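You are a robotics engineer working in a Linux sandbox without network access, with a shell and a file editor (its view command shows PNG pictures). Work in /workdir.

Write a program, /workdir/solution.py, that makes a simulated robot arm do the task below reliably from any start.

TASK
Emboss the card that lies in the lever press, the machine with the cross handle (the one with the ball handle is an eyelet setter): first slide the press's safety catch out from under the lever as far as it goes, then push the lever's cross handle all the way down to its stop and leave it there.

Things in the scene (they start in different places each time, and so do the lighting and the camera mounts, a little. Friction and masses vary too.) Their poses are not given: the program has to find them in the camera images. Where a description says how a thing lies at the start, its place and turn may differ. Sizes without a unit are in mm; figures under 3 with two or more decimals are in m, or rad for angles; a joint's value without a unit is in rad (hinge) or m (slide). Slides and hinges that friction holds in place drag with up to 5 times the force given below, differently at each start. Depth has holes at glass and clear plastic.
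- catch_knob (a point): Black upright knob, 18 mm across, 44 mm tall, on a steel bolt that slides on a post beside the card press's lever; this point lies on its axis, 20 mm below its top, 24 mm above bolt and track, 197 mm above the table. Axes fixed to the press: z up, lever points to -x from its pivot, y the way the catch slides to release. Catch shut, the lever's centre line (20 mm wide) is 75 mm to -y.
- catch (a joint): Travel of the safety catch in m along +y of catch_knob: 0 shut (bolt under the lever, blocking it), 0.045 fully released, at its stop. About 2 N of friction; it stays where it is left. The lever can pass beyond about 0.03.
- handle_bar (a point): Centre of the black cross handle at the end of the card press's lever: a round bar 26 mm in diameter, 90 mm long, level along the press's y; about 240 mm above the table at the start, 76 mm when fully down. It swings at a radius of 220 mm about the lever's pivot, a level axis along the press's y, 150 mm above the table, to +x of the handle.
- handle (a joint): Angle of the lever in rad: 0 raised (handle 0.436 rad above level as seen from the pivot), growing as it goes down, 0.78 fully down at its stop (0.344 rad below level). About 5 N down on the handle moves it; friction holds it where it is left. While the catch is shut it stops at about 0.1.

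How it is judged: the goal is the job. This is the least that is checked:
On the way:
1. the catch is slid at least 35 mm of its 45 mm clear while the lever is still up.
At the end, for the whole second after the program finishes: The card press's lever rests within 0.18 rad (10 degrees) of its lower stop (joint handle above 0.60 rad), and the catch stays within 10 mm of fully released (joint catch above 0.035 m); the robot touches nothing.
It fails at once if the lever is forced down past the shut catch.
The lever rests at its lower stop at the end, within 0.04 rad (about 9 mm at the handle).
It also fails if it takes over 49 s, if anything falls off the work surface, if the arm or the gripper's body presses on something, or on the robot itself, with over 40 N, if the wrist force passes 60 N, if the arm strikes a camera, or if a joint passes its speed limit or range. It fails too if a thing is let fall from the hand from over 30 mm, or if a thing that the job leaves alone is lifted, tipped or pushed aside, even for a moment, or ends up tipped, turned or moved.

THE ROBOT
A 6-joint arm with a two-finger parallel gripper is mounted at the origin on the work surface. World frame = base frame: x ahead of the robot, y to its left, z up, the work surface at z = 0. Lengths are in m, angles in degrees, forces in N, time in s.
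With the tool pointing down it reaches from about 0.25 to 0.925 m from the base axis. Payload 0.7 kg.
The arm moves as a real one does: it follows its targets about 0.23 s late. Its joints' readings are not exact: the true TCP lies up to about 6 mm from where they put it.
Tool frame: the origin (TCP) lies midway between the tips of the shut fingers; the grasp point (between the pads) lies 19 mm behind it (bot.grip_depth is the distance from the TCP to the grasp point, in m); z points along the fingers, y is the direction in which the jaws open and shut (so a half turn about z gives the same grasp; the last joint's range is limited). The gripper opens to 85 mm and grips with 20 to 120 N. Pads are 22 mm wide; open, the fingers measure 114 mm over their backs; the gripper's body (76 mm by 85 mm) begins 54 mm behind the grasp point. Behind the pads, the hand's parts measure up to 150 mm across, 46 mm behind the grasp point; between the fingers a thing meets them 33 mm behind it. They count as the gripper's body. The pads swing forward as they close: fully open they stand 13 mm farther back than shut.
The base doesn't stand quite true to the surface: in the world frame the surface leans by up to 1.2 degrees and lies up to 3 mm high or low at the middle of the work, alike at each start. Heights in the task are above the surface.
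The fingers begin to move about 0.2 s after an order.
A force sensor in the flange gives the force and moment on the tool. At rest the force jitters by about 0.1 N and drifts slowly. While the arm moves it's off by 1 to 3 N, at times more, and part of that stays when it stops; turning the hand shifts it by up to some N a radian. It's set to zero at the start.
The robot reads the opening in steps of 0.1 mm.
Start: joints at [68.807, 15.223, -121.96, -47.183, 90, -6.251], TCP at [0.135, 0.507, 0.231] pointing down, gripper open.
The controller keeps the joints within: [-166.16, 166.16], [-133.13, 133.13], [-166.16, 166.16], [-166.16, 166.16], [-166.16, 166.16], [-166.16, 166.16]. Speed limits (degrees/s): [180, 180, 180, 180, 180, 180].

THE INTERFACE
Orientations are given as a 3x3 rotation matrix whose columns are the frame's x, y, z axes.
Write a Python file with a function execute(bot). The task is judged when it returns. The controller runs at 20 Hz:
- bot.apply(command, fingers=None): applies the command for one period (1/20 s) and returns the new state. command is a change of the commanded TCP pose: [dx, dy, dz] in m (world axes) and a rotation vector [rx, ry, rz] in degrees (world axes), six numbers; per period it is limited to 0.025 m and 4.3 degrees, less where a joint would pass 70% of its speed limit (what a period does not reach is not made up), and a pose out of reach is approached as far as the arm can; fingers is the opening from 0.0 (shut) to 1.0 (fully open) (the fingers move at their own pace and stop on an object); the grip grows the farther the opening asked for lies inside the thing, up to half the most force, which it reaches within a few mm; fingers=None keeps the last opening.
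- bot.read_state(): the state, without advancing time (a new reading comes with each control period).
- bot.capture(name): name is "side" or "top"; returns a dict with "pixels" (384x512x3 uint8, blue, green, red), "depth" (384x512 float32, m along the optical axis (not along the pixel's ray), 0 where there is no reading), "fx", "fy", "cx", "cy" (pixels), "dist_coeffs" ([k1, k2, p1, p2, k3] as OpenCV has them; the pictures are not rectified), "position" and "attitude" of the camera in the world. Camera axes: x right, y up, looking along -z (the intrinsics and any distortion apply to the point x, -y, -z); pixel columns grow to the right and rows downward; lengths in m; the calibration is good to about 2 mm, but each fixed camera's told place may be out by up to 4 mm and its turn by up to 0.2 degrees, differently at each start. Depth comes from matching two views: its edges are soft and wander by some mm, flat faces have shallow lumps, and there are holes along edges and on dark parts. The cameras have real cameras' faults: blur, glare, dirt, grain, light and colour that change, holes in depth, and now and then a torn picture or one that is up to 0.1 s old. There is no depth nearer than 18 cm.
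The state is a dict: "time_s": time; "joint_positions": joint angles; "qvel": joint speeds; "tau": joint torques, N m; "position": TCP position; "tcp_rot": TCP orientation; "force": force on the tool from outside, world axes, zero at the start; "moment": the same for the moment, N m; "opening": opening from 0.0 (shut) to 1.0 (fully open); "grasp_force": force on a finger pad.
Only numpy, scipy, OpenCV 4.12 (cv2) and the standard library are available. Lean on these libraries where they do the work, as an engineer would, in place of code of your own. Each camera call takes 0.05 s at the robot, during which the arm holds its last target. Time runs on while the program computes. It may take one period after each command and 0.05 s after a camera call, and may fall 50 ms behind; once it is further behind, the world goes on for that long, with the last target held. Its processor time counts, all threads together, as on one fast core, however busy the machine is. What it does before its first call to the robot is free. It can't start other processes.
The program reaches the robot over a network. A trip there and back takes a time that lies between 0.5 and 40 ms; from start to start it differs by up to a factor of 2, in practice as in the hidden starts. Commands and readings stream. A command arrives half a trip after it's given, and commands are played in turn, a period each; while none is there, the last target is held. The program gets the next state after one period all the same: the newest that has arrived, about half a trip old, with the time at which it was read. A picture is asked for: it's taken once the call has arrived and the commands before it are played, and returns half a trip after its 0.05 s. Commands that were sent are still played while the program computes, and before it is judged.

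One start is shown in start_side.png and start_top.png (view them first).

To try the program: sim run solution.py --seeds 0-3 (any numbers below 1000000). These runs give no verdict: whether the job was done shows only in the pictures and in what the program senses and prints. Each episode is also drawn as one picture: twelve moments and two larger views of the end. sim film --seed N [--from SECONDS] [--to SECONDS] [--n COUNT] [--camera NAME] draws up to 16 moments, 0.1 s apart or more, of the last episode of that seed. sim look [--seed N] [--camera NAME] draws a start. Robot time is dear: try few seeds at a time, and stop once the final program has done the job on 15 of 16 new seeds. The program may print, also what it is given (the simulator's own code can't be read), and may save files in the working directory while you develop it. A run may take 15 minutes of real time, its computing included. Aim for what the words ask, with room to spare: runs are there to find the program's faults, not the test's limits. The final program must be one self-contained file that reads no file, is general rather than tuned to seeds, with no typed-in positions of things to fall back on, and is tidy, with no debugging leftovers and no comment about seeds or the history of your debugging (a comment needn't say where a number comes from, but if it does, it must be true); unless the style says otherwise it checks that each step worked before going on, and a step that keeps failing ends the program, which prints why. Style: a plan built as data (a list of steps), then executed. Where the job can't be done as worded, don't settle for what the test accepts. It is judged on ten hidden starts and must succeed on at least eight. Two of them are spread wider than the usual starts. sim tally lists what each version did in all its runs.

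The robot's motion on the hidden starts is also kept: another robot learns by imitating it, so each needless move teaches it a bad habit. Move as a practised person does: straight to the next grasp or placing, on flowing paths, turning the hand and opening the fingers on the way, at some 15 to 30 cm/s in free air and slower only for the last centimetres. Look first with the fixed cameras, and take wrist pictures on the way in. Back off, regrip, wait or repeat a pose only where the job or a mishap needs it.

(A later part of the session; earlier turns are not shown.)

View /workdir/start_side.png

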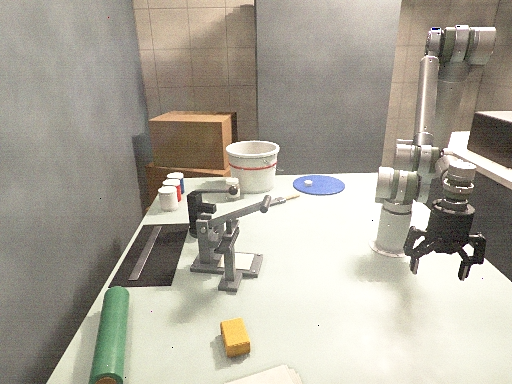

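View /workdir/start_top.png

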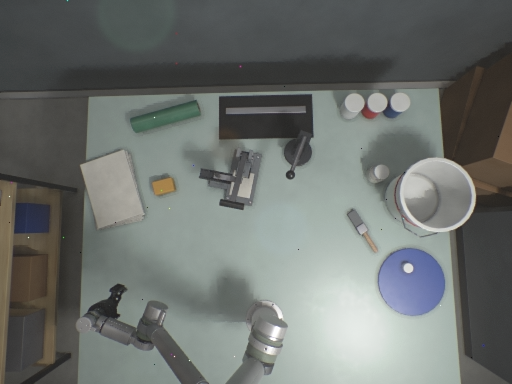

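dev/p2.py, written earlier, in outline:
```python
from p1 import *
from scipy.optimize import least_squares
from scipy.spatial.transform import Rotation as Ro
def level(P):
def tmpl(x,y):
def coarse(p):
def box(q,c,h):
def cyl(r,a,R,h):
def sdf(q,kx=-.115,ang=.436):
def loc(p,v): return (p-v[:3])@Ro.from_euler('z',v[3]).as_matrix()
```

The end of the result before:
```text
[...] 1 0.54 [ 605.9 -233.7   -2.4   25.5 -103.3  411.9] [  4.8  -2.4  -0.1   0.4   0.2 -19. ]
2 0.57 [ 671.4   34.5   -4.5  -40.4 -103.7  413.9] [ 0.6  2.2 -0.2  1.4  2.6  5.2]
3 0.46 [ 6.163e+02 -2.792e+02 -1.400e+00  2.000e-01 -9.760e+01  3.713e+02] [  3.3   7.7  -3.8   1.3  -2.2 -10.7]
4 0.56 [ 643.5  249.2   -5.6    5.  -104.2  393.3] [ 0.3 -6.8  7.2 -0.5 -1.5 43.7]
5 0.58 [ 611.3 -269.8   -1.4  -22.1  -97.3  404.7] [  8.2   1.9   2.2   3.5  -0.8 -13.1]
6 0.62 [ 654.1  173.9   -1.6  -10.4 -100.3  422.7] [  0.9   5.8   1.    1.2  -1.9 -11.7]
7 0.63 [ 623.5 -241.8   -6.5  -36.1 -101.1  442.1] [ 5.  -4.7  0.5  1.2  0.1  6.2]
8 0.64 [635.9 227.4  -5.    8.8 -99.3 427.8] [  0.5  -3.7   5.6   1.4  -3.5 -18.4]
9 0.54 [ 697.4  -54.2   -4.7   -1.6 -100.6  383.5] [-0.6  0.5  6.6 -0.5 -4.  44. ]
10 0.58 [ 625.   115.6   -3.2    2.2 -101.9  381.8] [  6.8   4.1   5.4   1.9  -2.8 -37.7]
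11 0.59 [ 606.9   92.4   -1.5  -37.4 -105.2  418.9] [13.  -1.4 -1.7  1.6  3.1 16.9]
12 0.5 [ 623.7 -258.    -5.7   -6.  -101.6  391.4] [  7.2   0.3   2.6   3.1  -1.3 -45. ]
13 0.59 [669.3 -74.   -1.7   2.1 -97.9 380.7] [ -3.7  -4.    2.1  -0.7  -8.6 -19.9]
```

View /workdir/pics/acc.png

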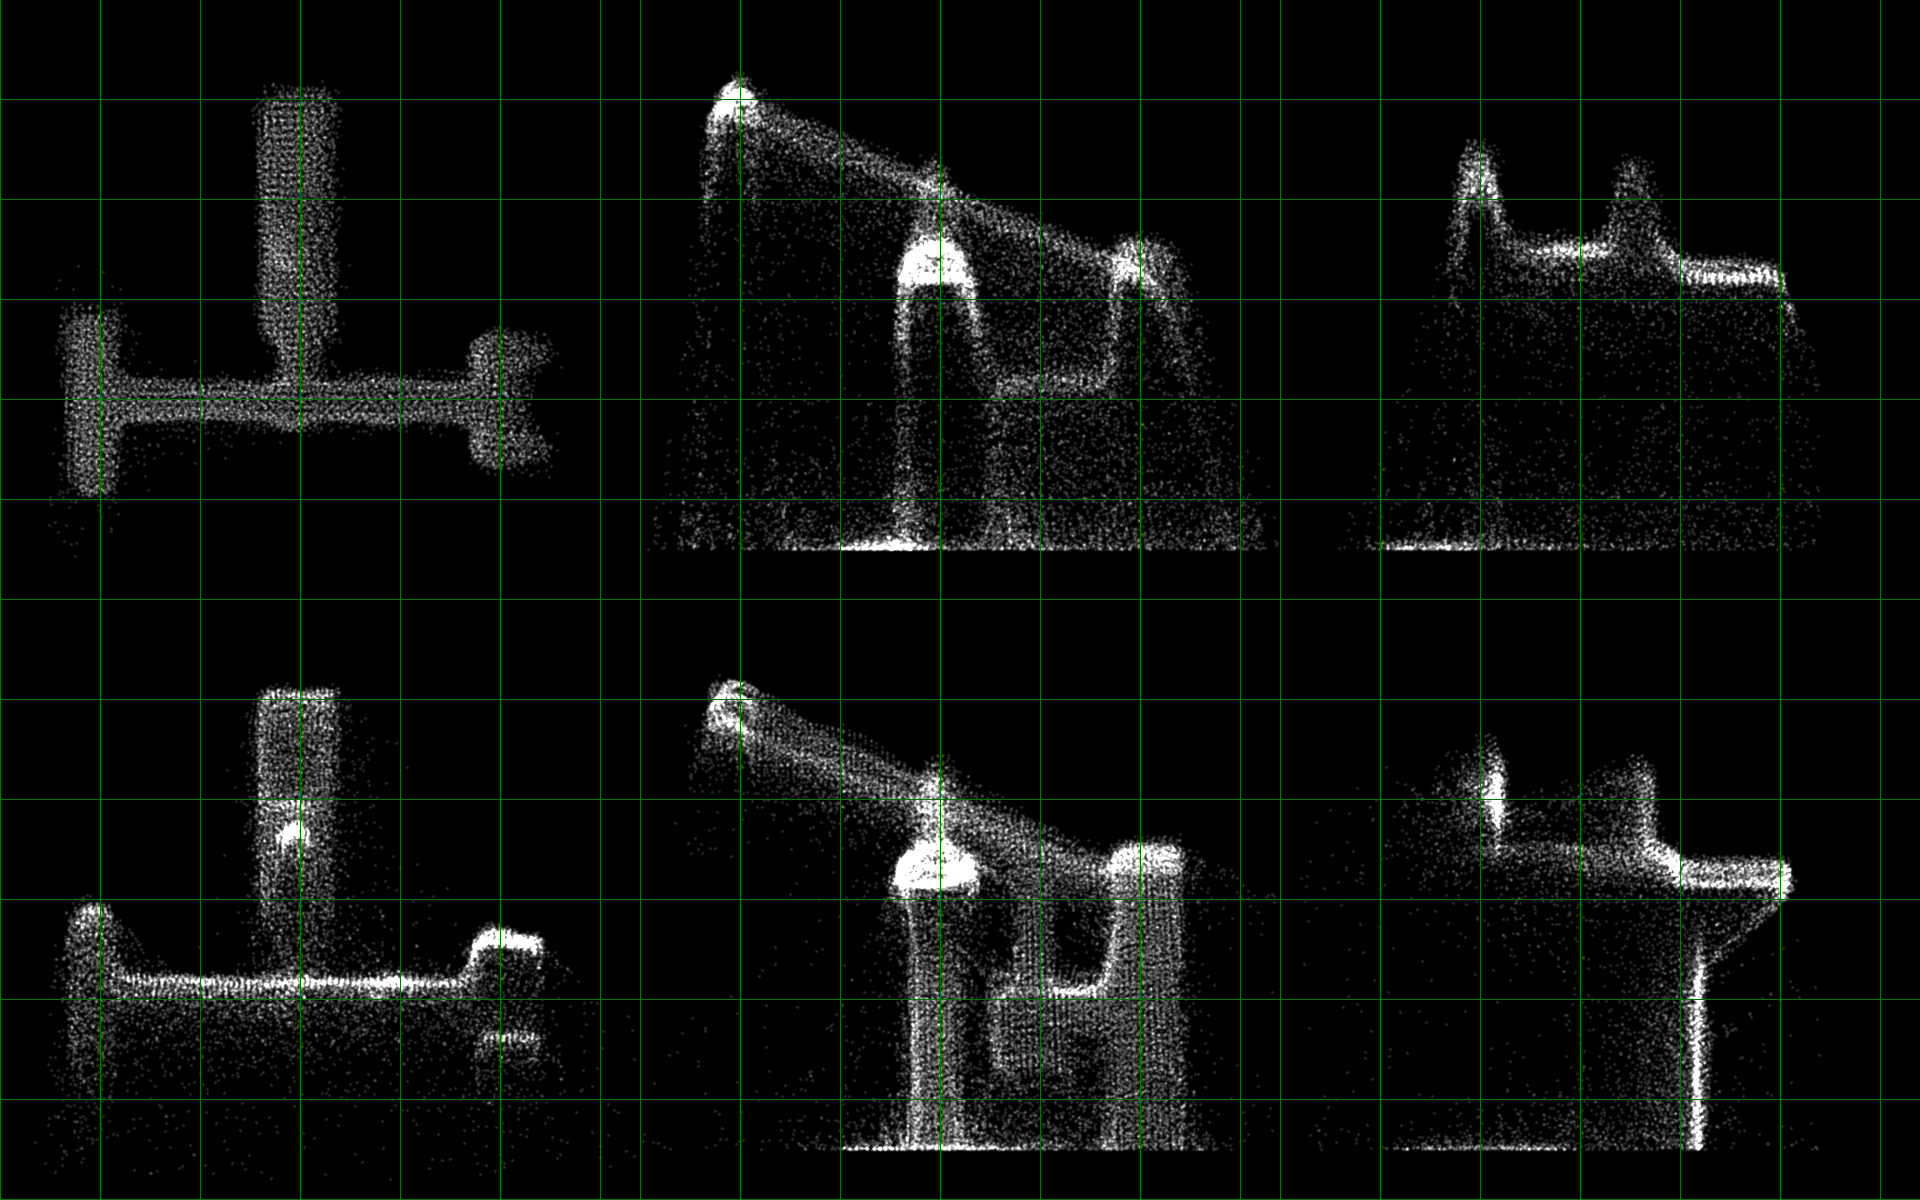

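```bash
cd /workdir/dev; cat > p3.py <<'E'
from p2 import *
from scipy import ndimage as ndi
np.set_printoptions(suppress=True,linewidth=200)
def sdf2(q,ang,kx=-.10):
    c,s=np.cos(ang),np.sin(ang); z=q[:,2]-.15
    l=np.c_[-q[:,0]*c+z*s,q[:,1],q[:,0]*s+z*c]
    return np.min([box(l,[.11,0,0],[.11,.01,.009]),cyl(np.hypot(l[:,0]-.22,l[:,2]),l[:,1],.013,.045),
      box(q,[kx,.086,.157],[.018,.062,.008]),box(q,[kx,.04,.167],[.012,.052,.006]),cyl(np.hypot(q[:,0]-kx,q[:,1]-.075),q[:,2]-.195,.009,.022),
      box(q,[0,.0215,.1],[.017,.0095,.072]),box(q,[0,-.0215,.1],[.017,.0095,.072])],0)
def fit2(p,v):
    for t in(.02,.01):
        q=loc(p,v); pp=p[(q[:,2]>.14)&(sdf2(q,v[4],v[5])<t)]
        v=least_squares(lambda v:sdf2(loc(pp,v),v[4],v[5]),v,loss='soft_l1',f_scale=.002,x_scale=[1,1,1,10,10,1]).x
    return v,len(pp)
def wire(ang):
    hx,hz=-.22*np.cos(ang),.15+.22*np.sin(ang); L=[]
    for a in np.linspace(0,6.28,24):
        for y in(-.045,.045): L.append([hx+.013*np.cos(a),y,hz+.013*np.sin(a)])
        L.append([-.1+.009*np.cos(a),.075+.009*np.sin(a),.217])
    for t in np.linspace(0,1,14):
        for y in(-.01,.01): L.append([hx*t,y,.16+(hz-.15)*t])
        for x in(-.118,-.082): L.append([x,.024+.124*t,.17])
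    return np.array(L)
if __name__=='__main__':
  T={'top':[],'side':[]};D=[]
  for s in range(14):
    d=load(s); P={cam:level(cloud(d[cam][0],med(d[cam]))) for cam in T}
    b=coarse(P['top']); v=np.array([b[1],b[2],0,b[3],.42,-.1]); V={};Kn={}
    for cam in T:
        w,n=fit2(P[cam][P[cam][:,2]>.12],v); V[cam]=w; R=Ro.from_euler('z',w[3]).as_matrix()
        Kn[cam]=R@[w[5],.075,.197]+w[:3]
        c,_=plane(cloud(d[cam][0],med(d[cam]))); n=np.array([-c[0],-c[1],1]); RR=Ro.align_vectors([n/np.linalg.norm(n)],[[0,0,1]])[0].as_matrix()
        W=(wire(w[4])@R.T+w[:3]-[.5,0,0])@RR.T+[.5,0,c[2]]; uv=proj(d[cam][0],W); o=(uv.min(0)+uv.max(0))/2-48; o=o.astype(int)
        im=np.mean([c['pixels'] for c in d[cam]],0)[o[1]:o[1]+96,o[0]:o[0]+96]; im=cv2.resize(np.uint8((im/255)**.6*255),None,fx=5,fy=5,interpolation=cv2.INTER_CUBIC)
        for u in (uv-o+.5)*5-.5: cv2.circle(im,tuple(np.round(u).astype(int).tolist()),1,(0,0,255),-1)
        T[cam].append(im)
    f=[1e3,1e3,1e3,57.3,1e3,1e3]; D.append(np.r_[(V['side']-V['top'])*f,(Kn['side']-Kn['top'])*1e3])
    print(s,np.round(V['top']*f,1),np.round(D[-1],1))
  print(np.mean(D,0).round(1),np.std(D,0).round(1))
  for cam in T: cv2.imwrite(f'../pics/o_{cam}.png',np.vstack([np.hstack(T[cam][i:i+4]) for i in(0,4,8)]))
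E
python p3.py
```

View /workdir/pics/o_top.png

View /workdir/pics/o_side.png

```text
0 [ 601.7  222.7   -3.9   -5.4  429.  -102.9] [ 0.1 -3.1  2.4  1.   1.3  1.3 -0.1 -4.8  2.4]
1 [ 609.6 -233.1   -2.9   24.7  410.6 -105.2] [  1.2  -4.    1.7   1.  -21.3   3.9   4.4  -4.5   1.7]
2 [ 673.    34.1   -1.1  -40.1  396.7 -103.4] [-1.2  1.3 -0.9  0.5 10.4  1.7 -1.  -0.  -0.9]
3 [ 617.9 -280.6   -2.7   -0.4  377.7 -102.6] [  2.1   8.4   0.1   1.6 -28.4   1.6   1.6   5.6   0.1]
4 [ 645.4  249.8   -2.1    5.3  376.  -106.1] [-0.8 -6.5  1.4  1.2 -8.9  3.5  1.3 -8.5  1.4]
5 [ 613.1 -270.7   -2.5  -22.1  410.2 -101.8] [ 5.5  2.9  1.2  3.6 -5.9  6.   4.5 -3.4  1.2]
6 [ 657.   173.8   -2.5  -10.4  427.2 -106.1] [-2.1  5.   0.8  0.7 -7.2  3.2 -0.1  3.4  0.8]
7 [ 623.6 -244.3   -2.6  -36.8  423.5 -103.9] [ 3.1 -1.6 -0.1  1.4 15.8  4.6  3.8 -5.3 -0.1]
8 [ 636.7  229.9   -3.8    9.6  423.7 -102.5] [ 0.4 -6.4  3.1  0.3 -4.8 -0.5 -0.4 -7.2  3.1]
9 [ 698.3  -53.7   -4.7   -1.2  384.1 -102.9] [-3.9  1.7  0.7  1.   1.2  1.6 -3.6 -0.1  0.7]
10 [ 626.1  115.7   -4.3    2.3  388.8 -104.9] [  5.7   4.2   2.    1.9 -21.1   1.7   5.1   0.8   2. ]
11 [608.9  92.3  -2.4 -37.2 424.6 -97.5] [10.8 -2.6  1.9  0.6  0.  -5.4  5.2  0.3  1.9]
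12 [ 625.2 -259.5   -1.1   -6.2  368.2 -104.6] [  5.2   1.1  -1.7   2.9 -20.4   2.6   3.5  -4.1  -1.7]
13 [ 669.8  -74.7   -3.3    1.4  389.2 -100.6] [ -5.2  -4.3   1.   -0.4 -15.5  -2.3  -7.   -3.7   1. ]
[ 1.5 -0.3  1.   1.2 -7.5  1.7  1.2 -2.2  1. ] [ 4.1  4.3  1.2  1.  12.3  2.8  3.4  3.9  1.2]
```

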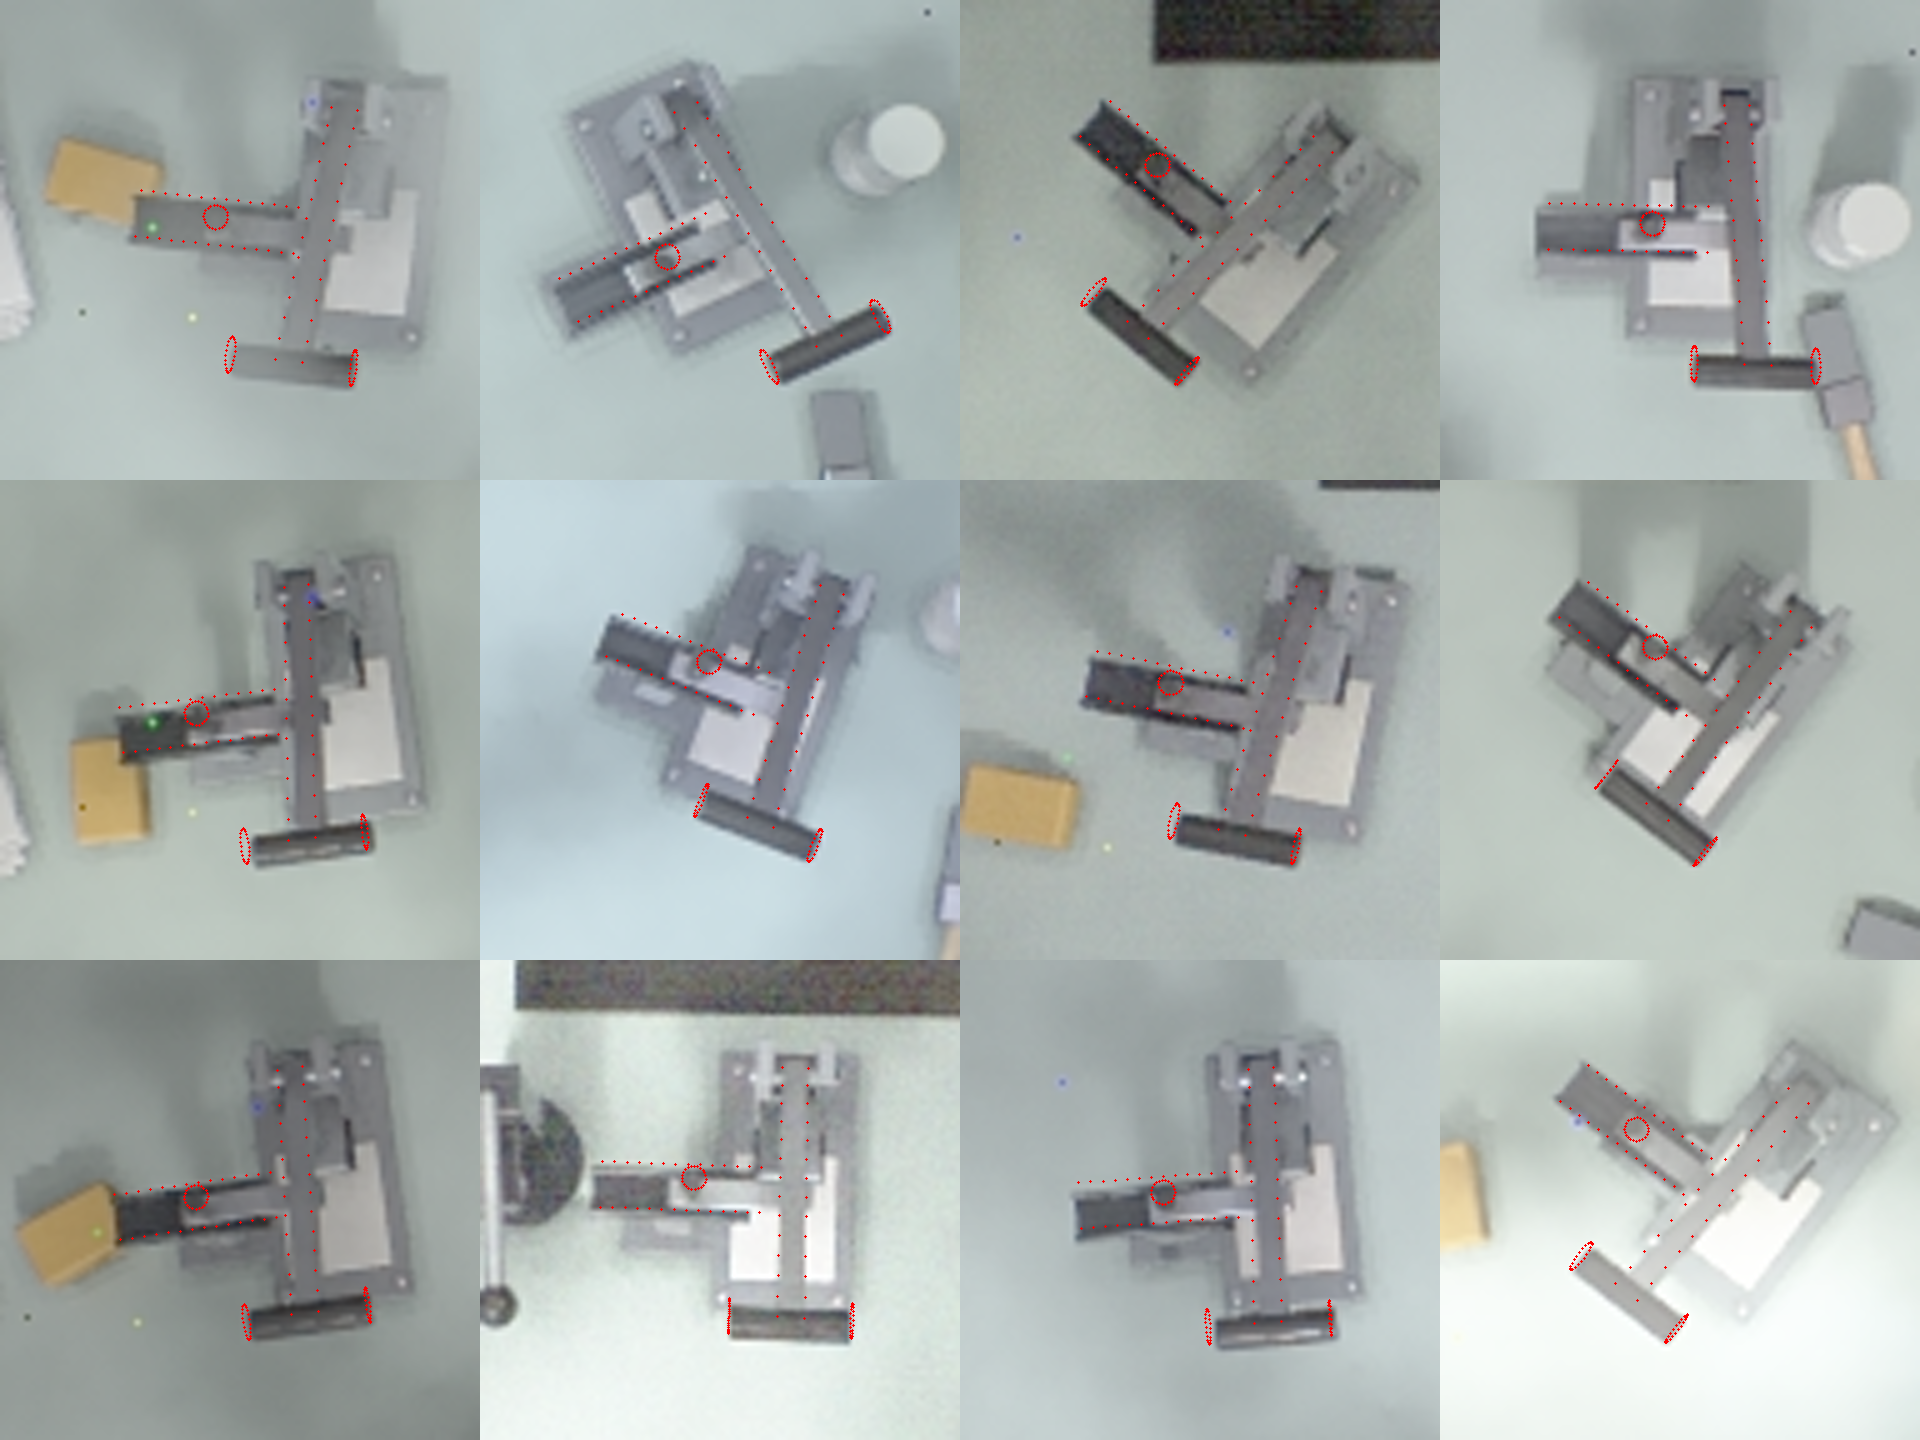

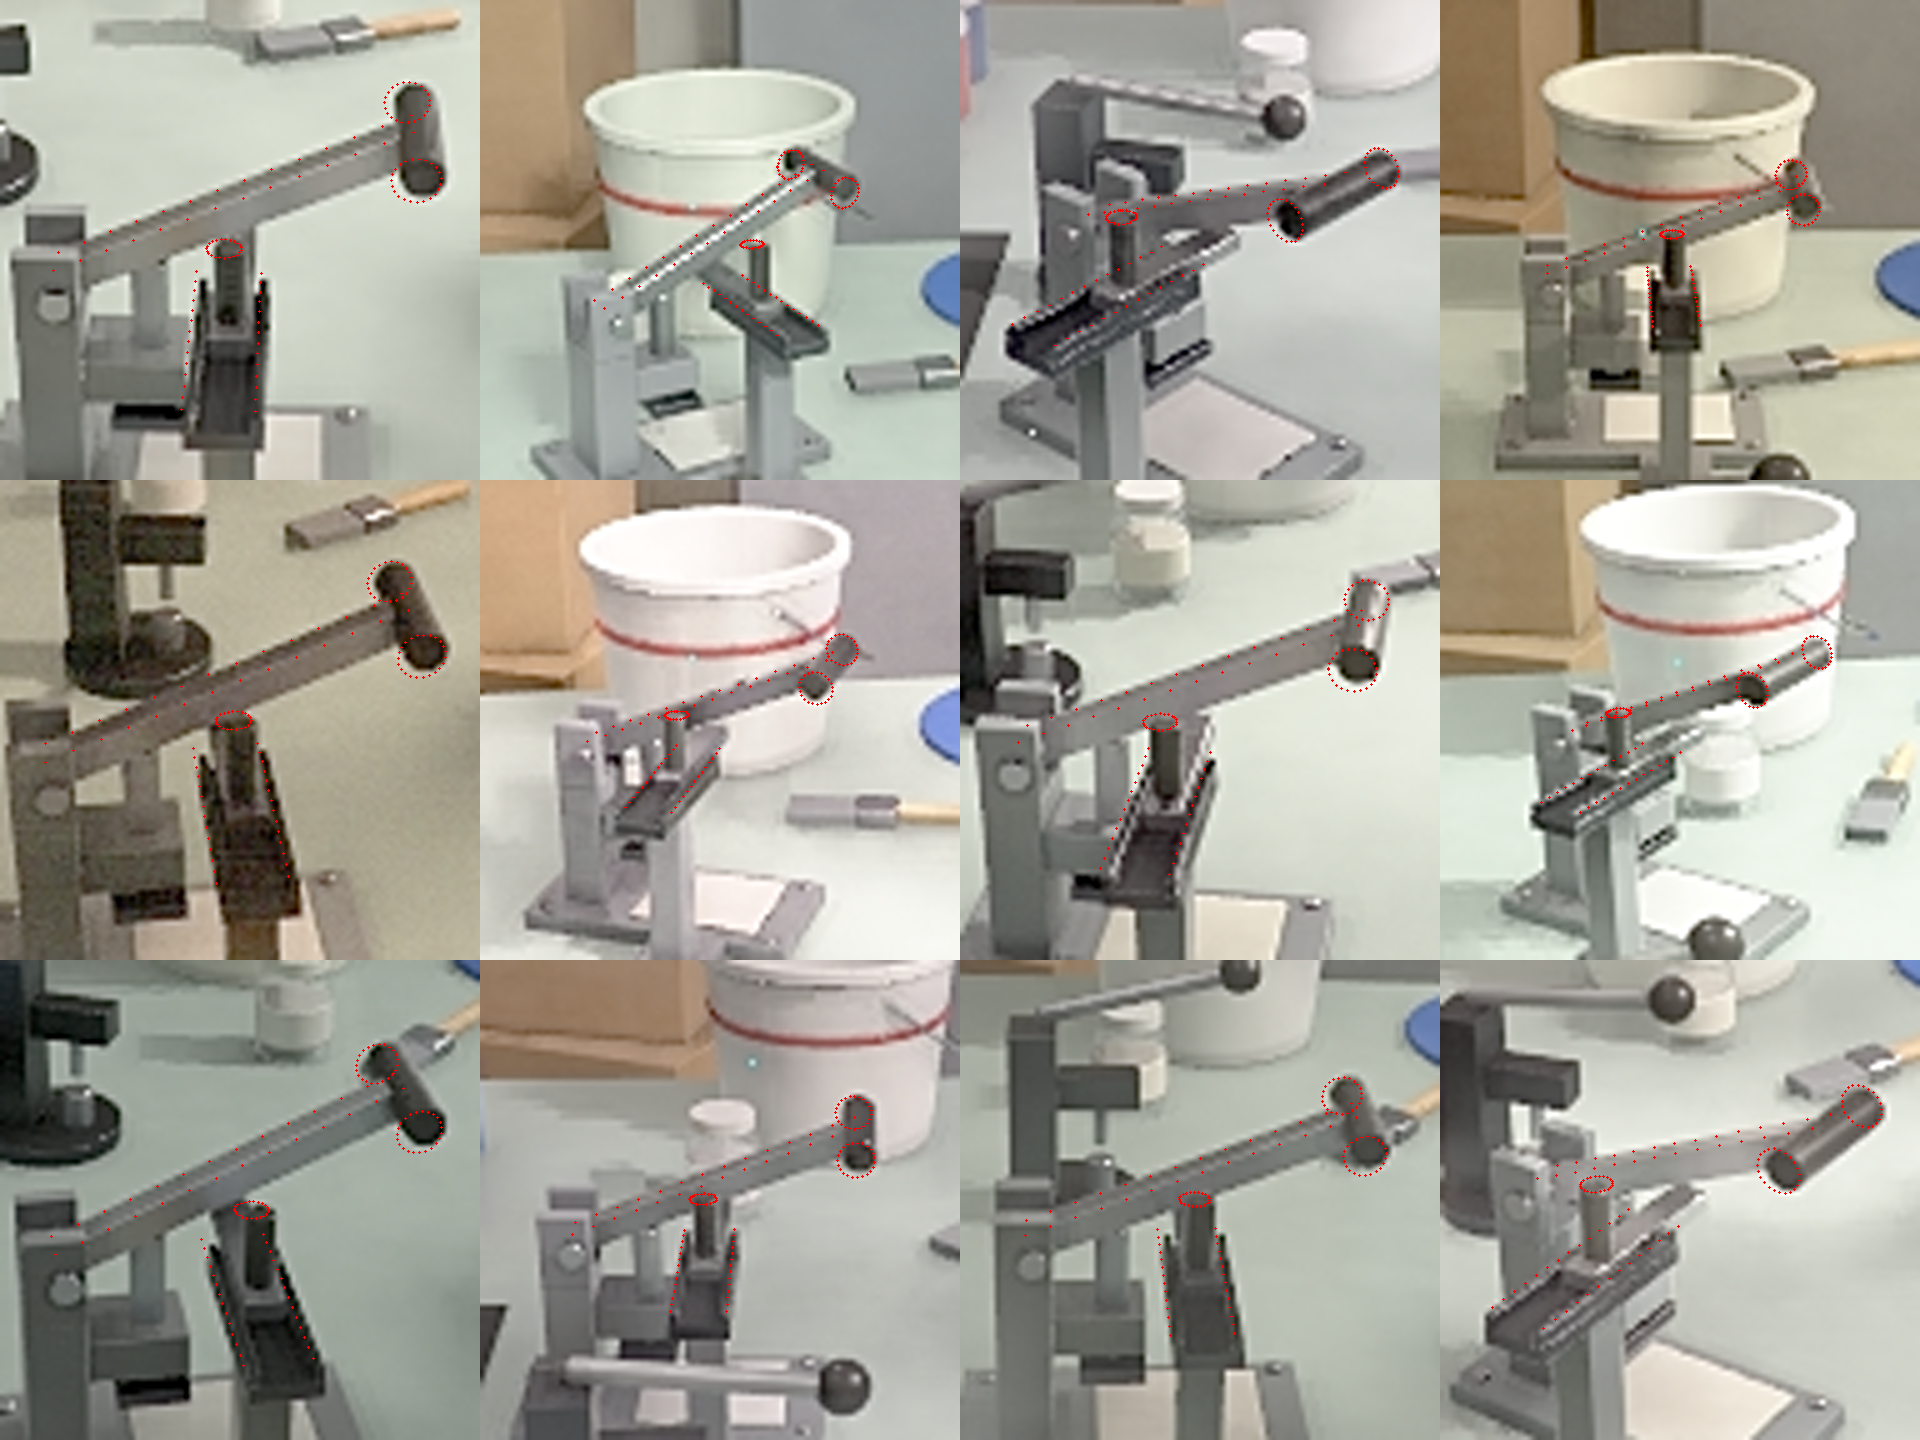

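```bash
cd /workdir; cat > solution.py <<'E'
"""Emboss the card: slide the press's safety catch clear, then push its lever down.

The press is found by fitting a model of it to the depth of both fixed cameras.
Catch and lever are each pushed with the shut fingers until their stop is felt.

Press frame: origin on the table under the lever's pivot, z up, the lever points
to -x, the catch releases towards +y. Units are m, rad, N and s.
"""
from dataclasses import dataclass

import cv2
import numpy as np
from scipy.interpolate import BSpline
from scipy.optimize import least_squares
from scipy.spatial.transform import Rotation, Slerp

# The press. Slopes are the lever's angle above level.
PIVOT_Z = 0.150
LEVER_LENGTH = 0.220
SLOPE_UP, SLOPE_DOWN = 0.436, -0.344
BAR_RADIUS, BAR_HALF_LENGTH = 0.013, 0.045
KNOB_X, KNOB_Y, KNOB_TOP, KNOB_RADIUS = -0.100, 0.075, 0.217, 0.009
CATCH_TRAVEL = 0.045

# The robot.
PERIOD = 0.05
TIP_HALF_THICKNESS = 0.008  # of the shut fingers, along the jaws' direction
FREE_SPEED = 0.28
NEAR_SPEED = 0.10
FEEL_SPEED = 0.010
ACCELERATION = 0.7
BUMP_FORCE = 15.0           # ends a move through free air
PUSH_FORCE_LIMIT = 42.0     # ends a push wherever it is
STOP_RISE = 7.0             # force above the sliding drag that tells a stop
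STOP_WINDOW = 0.012         # how far from its expected place a stop may be met
ATTEMPTS = 3


class StepFailed(Exception):
    """A step did not have the effect it should have."""


# ---------------------------------------------------------------- perception

@dataclass
class Press:
    origin: np.ndarray
    turn: Rotation
    slope: float

    def to_world(self, points):
        return self.turn.apply(points) + self.origin

    def to_local(self, points):
        return self.turn.apply(points - self.origin, inverse=True)


def look(bot, camera, frames=3):
    """World points seen by a camera, from the median of a few depth pictures."""
    shots = [bot.capture(camera) for _ in range(frames)]
    shot = shots[0]
    stack = np.sort([s["depth"] for s in shots], axis=0)  # holes sort first
    middle = (frames + (stack == 0).sum(axis=0)) // 2
    depth = np.take_along_axis(stack, np.minimum(middle, frames - 1)[None], 0)[0]

    # Soft edges: snap pixels on a depth step to the nearer of its two sides.
    kernel = np.ones((3, 3), np.uint8)
    near = cv2.erode(np.where(depth > 0, depth, np.float32(np.inf)), kernel)
    far = cv2.dilate(depth, kernel)
    snapped = np.where(depth - near < far - depth, near, far)
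    rows, cols = np.nonzero(depth)
    depth = np.where(far - near > 0.02, snapped, depth)[rows, cols]

    matrix = np.array([[shot["fx"], 0, shot["cx"]], [0, shot["fy"], shot["cy"]], [0, 0, 1]])
    pixels = np.column_stack([cols, rows]).astype(np.float32)
    rays = cv2.undistortPoints(pixels[:, None], matrix, np.asarray(shot["dist_coeffs"]))[:, 0]
    points = np.column_stack([rays[:, 0], -rays[:, 1], -np.ones(len(rays))]) * depth[:, None]
    points = points @ np.asarray(shot["attitude"]).T + shot["position"]
    return points[(points[:, 0] > 0) & (np.hypot(points[:, 0], points[:, 1]) < 1.0)]


def fit_table(points):
    """Coefficients (a, b, c) of the table's plane z = a x + b y + c."""
    points = points[np.abs(points[:, 2]) < 0.03][::7]
    if len(points) < 500:
        raise StepFailed("the table is not in view")
    basis = np.column_stack([points[:, :2], np.ones(len(points))])
    return least_squares(lambda plane: basis @ plane - points[:, 2], np.zeros(3),
                         jac=lambda _: basis, loss="cauchy", f_scale=0.003).x


def table_turn(plane):
    return Rotation.align_vectors([[-plane[0], -plane[1], 1]], [[0, 0, 1]])[0]


def upper_points(points, plane):
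    """Points at the height of the lever and catch, in a frame level with the table."""
    points = table_turn(plane).apply(points - [0, 0, plane[2]], inverse=True)
    return points[(points[:, 2] > 0.14) & (points[:, 2] < 0.28)]


def box_distance(points, centre, half):
    excess = np.abs(points - centre) - half
    return np.linalg.norm(np.maximum(excess, 0), axis=1) + np.minimum(excess.max(axis=1), 0)


def press_distances(points, slope):
    """Signed distances of press-frame points to each of the press's upper parts."""
    x, y, z = points.T
    along = -x * np.cos(slope) + (z - PIVOT_Z) * np.sin(slope)
    above = x * np.sin(slope) + (z - PIVOT_Z) * np.cos(slope)
    bar_radial = np.hypot(along - LEVER_LENGTH, above)
    knob_radial = np.hypot(x - KNOB_X, y - KNOB_Y)
    return {
        "bar": box_distance(np.c_[bar_radial, y], 0, [BAR_RADIUS, BAR_HALF_LENGTH]),
        "lever": box_distance(np.c_[along, y, above], [0.11, 0, 0], [0.11, 0.010, 0.010]),
        "cheeks": box_distance(np.c_[x, np.abs(y), z], [0, 0.022, 0], [0.017, 0.009, 0.174]),
        "track": box_distance(points, [KNOB_X, 0.086, 0.157], [0.018, 0.062, 0.008]),
        "bolt": box_distance(points, [KNOB_X, 0.038, 0.167], [0.012, 0.052, 0.006]),
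        "knob": box_distance(np.c_[knob_radial, z], [0, KNOB_TOP - 0.022], [KNOB_RADIUS, 0.022]),
    }


def press_distance(points, slope):
    return np.min(list(press_distances(points, slope).values()), axis=0)


def in_press_frame(points, origin, yaw):
    return (points - origin) @ Rotation.from_euler("z", yaw).as_matrix()


def search_press(points):
    """Rough (x, y, yaw) of the press: its outline from above matched at every turn."""
    cell, reach = 0.008, 29
    corner = points[:, :2].min(axis=0) - reach * cell
    cells = np.round((points[:, :2] - corner) / cell).astype(int)
    heights = np.zeros(cells.max(axis=0) + reach + 1, np.float32)
    np.maximum.at(heights, tuple(cells.T), points[:, 2])

    grid = np.mgrid[-reach:reach + 1, -reach:reach + 1, 17:34].transpose(1, 2, 3, 0) * cell
    inside = press_distance(grid.reshape(-1, 3), SLOPE_UP).reshape(grid.shape[:3]) < cell / 2
    outline = (inside * grid[..., 2]).max(axis=2).astype(np.float32)

    matches = []
    for degrees in range(-180, 180, 6):
        warp = cv2.getRotationMatrix2D((reach, reach), degrees, 1)
        template = cv2.warpAffine(outline, warp, outline.shape)
        surround = cv2.dilate(np.float32(template > 0), np.ones((5, 5), np.uint8))
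        score = (2 * cv2.matchTemplate(heights, template, cv2.TM_CCORR)
                 - cv2.matchTemplate(heights ** 2, surround, cv2.TM_CCORR))
        _, best, _, (col, row) = cv2.minMaxLoc(score / np.sum(template ** 2))
        matches.append((best, *(corner + (np.array([row, col]) + reach) * cell), np.radians(degrees)))
    return max(matches)[1:]


def refine_press(clouds, x, y, yaw):
    """Fit the model to both clouds. Each camera has its own offset, so each gets its own origin."""
    def residuals(fit, near):
        origins, (yaw, slope) = fit[:6].reshape(2, 3), fit[6:]
        distances = [press_distance(in_press_frame(points, origin, yaw), slope)
                     for points, origin in zip(near, origins)]
        return np.concatenate([*distances, origins[0] - origins[1]])

    fit = np.array([x, y, 0, x, y, 0, yaw, SLOPE_UP - 0.03])
    for gate in (0.020, 0.008):
        near = [points[press_distance(in_press_frame(points, origin, fit[6]), fit[7]) < gate]
                for points, origin in zip(clouds, fit[:6].reshape(2, 3))]
        fit = least_squares(residuals, fit, args=(near,), loss="soft_l1", f_scale=0.002,
                            x_scale=[1] * 6 + [10] * 2, ftol=1e-4, max_nfev=20).x
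    return fit[:6].reshape(2, 3), fit[6], fit[7]


def find_press(bot):
    views = [look(bot, camera) for camera in ("top", "side")]
    planes = [fit_table(points) for points in views]
    clouds = [upper_points(points, plane) for points, plane in zip(views, planes)]
    if len(clouds[0]) < 100:
        raise StepFailed("nothing as tall as the press is in view")
    origins, yaw, slope = refine_press(clouds, *search_press(clouds[0]))

    parts = press_distances(in_press_frame(clouds[0], origins[0], yaw), slope)
    for name in ("bar", "lever", "track"):
        if np.sum(np.abs(parts[name]) < 0.005) < 40:
            raise StepFailed(f"the best match for the press lacks its {name}")
    if np.linalg.norm(origins[0] - origins[1]) > 0.025:
        raise StepFailed("the cameras disagree about where the press is")

    plane = np.mean(planes, axis=0)
    level = table_turn(plane)
    origin = level.apply([*origins.mean(axis=0)[:2], 0]) + [0, 0, plane[2]]
    return Press(origin, level * Rotation.from_euler("z", yaw), slope)


# -------------------------------------------------------------------- motion

def curve(points):
    """A smooth path from the first point to the last that the others pull into shape."""
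    degree = min(3, len(points) - 1)
    knots = np.r_[[0] * degree, np.linspace(0, 1, len(points) - degree + 1), [1] * degree]
    return BSpline(knots, np.array(points, float), degree)(np.linspace(0, 1, 200))


def arc_lengths(path):
    return np.r_[0, np.cumsum(np.linalg.norm(np.diff(path, axis=0), axis=1))]


def schedule(lengths, speed_caps):
    """Distance along a path at each control period, within the speed and acceleration limits."""
    squares = np.array(speed_caps, float) ** 2
    squares[[0, -1]] = np.minimum(squares[[0, -1]], 0.03 ** 2)
    gaps = np.abs(lengths[:, None] - lengths)
    speeds = np.sqrt(np.min(squares + 2 * ACCELERATION * gaps, axis=1))
    times = np.r_[0, np.cumsum(2 * np.diff(lengths) / (speeds[1:] + speeds[:-1]))]
    return np.interp(np.arange(PERIOD, times[-1] + PERIOD, PERIOD), times, lengths)


def point_at(path, lengths, distance):
    return np.array([np.interp(distance, lengths, axis) for axis in path.T])


class Arm:
    """Turns absolute TCP targets into the robot's relative commands; the fingers stay shut."""

    def __init__(self, bot):
        self.bot = bot
        self.state = bot.read_state()
        self.target = np.array(self.state["position"])
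        self.turn = Rotation.from_matrix(self.state["tcp_rot"])

    @property
    def position(self):
        return np.array(self.state["position"])

    @property
    def force(self):
        return np.array(self.state["force"])

    def command(self, target, turn=None):
        turn = self.turn if turn is None else turn
        rotation = (turn * self.turn.inv()).as_rotvec(degrees=True)
        self.state = self.bot.apply([*(target - self.target), *rotation], fingers=0.0)
        self.target, self.turn = target, turn


@dataclass
class Move:
    """Go through free air along a curve shaped by press-frame points."""
    name: str
    points: list

    def run(self, arm, press):
        path = curve([arm.target, *press.to_world(self.points)])
        lengths = arc_lengths(path)
        caps = np.where(lengths[-1] - lengths < 0.03, NEAR_SPEED, FREE_SPEED)
        turns = Slerp([0, 1], Rotation.concatenate([arm.turn, hand_turn(press, arm.turn)]))
        for distance in schedule(lengths, caps):
            share = min(1.0, distance / (0.85 * lengths[-1]))
            arm.command(point_at(path, lengths, distance), turns(share))
            if distance > 0.06 and np.linalg.norm(arm.force) > BUMP_FORCE:
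                raise StepFailed("the hand bumped into something")


@dataclass
class Push:
    """Push along a press-frame path until a stop is felt; it is expected at the path's end."""
    name: str
    path: np.ndarray
    contact: float  # distance along the path at which the fingers should meet the part
    speed: float

    def run(self, arm, press):
        path = press.to_world(self.path)
        stop = arc_lengths(path)[-1]
        heading = (path[-1] - path[-2]) / np.linalg.norm(path[-1] - path[-2])
        overrun = np.linspace(0, 1.5 * STOP_WINDOW, 20)[1:, None] * heading
        path = np.vstack([path, path[-1] + overrun])
        lengths = arc_lengths(path)
        caps = np.select([lengths < self.contact + 0.008, lengths < stop - 0.008],
                         [0.04, self.speed], FEEL_SPEED)
        drags = []
        for distance in schedule(lengths, caps):
            arm.command(point_at(path, lengths, distance))
            reached = lengths[np.argmin(np.linalg.norm(path - arm.position, axis=1))]
            resistance = -arm.force @ heading
            if np.linalg.norm(arm.force) > PUSH_FORCE_LIMIT:
                raise StepFailed(f"it jammed {1000 * (stop - reached):.0f} mm before its stop")
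            if reached < stop - STOP_WINDOW:
                drags.append(resistance)
            elif resistance > np.median(drags[-5:]) + STOP_RISE:
                print(f"{self.name}: stop felt {1000 * (reached - stop):+.1f} mm from where it was expected")
                return
        raise StepFailed("no stop was felt")


def hand_turn(press, current):
    """Fingers down, jaws along the press's y."""
    return press.turn * Rotation.from_matrix(np.diag([1.0, -1.0, -1.0]))


# ---------------------------------------------------------------------- plan

def make_plan(press, start):
    push_z = 0.195
    entry = np.array([KNOB_X, 0.042, push_z])
    touch_y = KNOB_Y - KNOB_RADIUS - TIP_HALF_THICKNESS
    released = np.array([KNOB_X, touch_y + CATCH_TRAVEL, push_z])

    slopes = np.linspace(press.slope + 0.06, SLOPE_DOWN, 200)
    rolled = 0.8 * BAR_RADIUS * (slopes - slopes.mean())
    stroke = np.c_[rolled - LEVER_LENGTH * np.cos(slopes), 0 * slopes,
                   PIVOT_Z + LEVER_LENGTH * np.sin(slopes) + BAR_RADIUS]

    def above(point, z):
        return [point[0], point[1], z]

    start = press.to_local(start)
    return [
        Move("reach behind the knob", [above(0.7 * start + 0.3 * entry, 0.32), above(entry, 0.33),
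                                       above(entry, 0.26), entry]),
        Push("slide the catch clear", np.linspace(entry, released, 100), touch_y - entry[1], 0.06),
        Move("go over to the handle", [above(released - [0, 0.02, 0], 0.21), above(released - [0, 0.02, 0], 0.31),
                                       above(stroke[0], 0.32), stroke[0]]),
        Push("press the lever down", stroke, 0.06 * LEVER_LENGTH, 0.12),
        Move("lift the hand clear", [stroke[-1] + [-0.005, 0, 0.03], stroke[-1] + [-0.03, 0, 0.07]]),
    ]


def execute(bot):
    try:
        press = find_press(bot)
        arm = Arm(bot)
        for step in make_plan(press, arm.position):
            step.run(arm, press)
        for _ in range(8):
            arm.command(arm.target)
    except StepFailed as reason:
        print("Stopped:", reason)
E
cat > dev/p4.py <<'E'
import sys,time; sys.path.insert(0,'/workdir')
from p3 import *
import solution as S
class B:
    def __init__(s,d): s.d={k:list(d[k]) for k in('top','side')}
    def capture(s,n): return s.d[n].pop(0)
T={'top':[],'side':[]};D=[]
for s in range(14):
    d=load(s); t=time.process_time(); pr=S.find_press(B(d)); t=time.process_time()-t
    views=[S.look(B(d),c) for c in T]; planes=[S.fit_table(p) for p in views]; cl=[S.upper_points(p,q) for p,q in zip(views,planes)]
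    g=S.search_press(cl[0]); o,yaw,sl=S.refine_press(cl,*g); D.append((o[1]-o[0])*1e3)
    parts=S.press_distances(S.in_press_frame(cl[0],o[0],yaw),sl)
    print(s,round(t,2),(pr.origin*1e3).round(1),round(np.degrees(yaw),1),round(np.degrees(g[2])),round(sl,3),D[-1].round(1),(o[:,2]*1e3).round(1),[int((abs(v)<.005).sum()) for v in parts.values()])
    for i,cam in enumerate(T):
        W=S.table_turn(planes[i]).apply(Ro.from_euler('z',yaw).apply(wire(sl))+o[i])+[0,0,planes[i][2]]
        uv=proj(d[cam][0],W); oo=((uv.min(0)+uv.max(0))/2-48).astype(int)
        im=np.mean([c['pixels'] for c in d[cam]],0)[oo[1]:oo[1]+96,oo[0]:oo[0]+96]; im=cv2.resize(np.uint8((im/255)**.6*255),None,fx=5,fy=5,interpolation=cv2.INTER_CUBIC)
        for u in (uv-oo+.5)*5-.5: cv2.circle(im,tuple(np.round(u).astype(int).tolist()),1,(0,0,255),-1)
        T[cam].append(im)
print(np.mean(D,0),np.std(D,0))
cv2.imwrite('../pics/o.png',np.vstack([np.hstack(T[cam][i:i+4]) for cam in T for i in(0,4)]))
E
cd dev; OMP_NUM_THREADS=1 OPENBLAS_NUM_THREADS=1 python p4.py
```

View /workdir/pics/o.png

```text
0 0.3 [599.9 220.2  -4.9] -4.5 -6 0.432 [-0.1 -1.8  1.2] [-2.7 -1.5] [158, 322, 123, 156, 108, 48]
1 0.26 [ 608.1 -233.    -0.2] 25.1 24 0.411 [ 4.2 -5.8 -0.1] [-1.2 -1.3] [148, 315, 112, 172, 124, 41]
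2 0.28 [670.5  35.7  -5.5] -39.2 -36 0.404 [ 0.8  4.  -1.3] [-0.4 -1.7] [167, 307, 115, 129, 99, 47]
3 0.26 [ 615.8 -274.7    2.2] -0.1 0 0.372 [ 1.4  5.3 -1.8] [-0.1 -2. ] [136, 305, 111, 163, 124, 37]
4 0.29 [641.9 245.4 -11.6] 6.5 6 0.377 [ 0.9 -4.2 -1.2] [-0.7 -1.8] [145, 301, 102, 157, 94, 32]
5 0.25 [ 614.6 -266.7   -1.3] -20.4 -24 0.412 [ 2.7 -1.8  0.9] [-1.1 -0.2] [145, 281, 99, 163, 135, 38]
6 0.35 [653.4 184.2  -4.2] -9.8 -12 0.429 [ 1.2 24.5 -0.1] [-0.6 -0.7] [136, 322, 123, 150, 105, 41]
7 0.29 [ 623.9 -241.7   -2.8] -35.5 -36 0.433 [ 1.7 -3.1  0.6] [-1.5 -0.8] [141, 265, 97, 214, 125, 41]
8 0.28 [634.6 225.7  -2.9] 9.7 12 0.426 [ 0.  -4.7  0.9] [-2.1 -1.2] [153, 269, 103, 202, 128, 36]
9 0.26 [694.1 -52.4  -6.2] -0.8 0 0.387 [-4.1  0.  -1.1] [-2.2 -3.3] [115, 255, 81, 185, 117, 33]
10 0.29 [625.7 118.1  -1.9] 3.9 6 0.379 [ 5.1  3.8 -0.3] [-1.3 -1.6] [136, 299, 97, 153, 120, 33]
11 0.26 [613.2  91.3  -6.5] -36.3 -36 0.422 [9.3 0.6 0.7] [-0.6  0.1] [156, 304, 113, 124, 113, 48]
12 0.27 [ 625.9 -255.5   -4. ] -4.2 -6 0.367 [ 4.6 -3.3 -2.4] [ 0.2 -2.3] [130, 276, 114, 178, 114, 32]
13 0.26 [665.3 -75.9  -2.9] 1.1 0 0.389 [-6.2 -3.3 -0.7] [-1.3 -2. ] [136, 287, 108, 142, 121, 42]
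[ 1.53661158  0.73699833 -0.3340843 ] [3.66637873 7.3854184  1.08134337]
```

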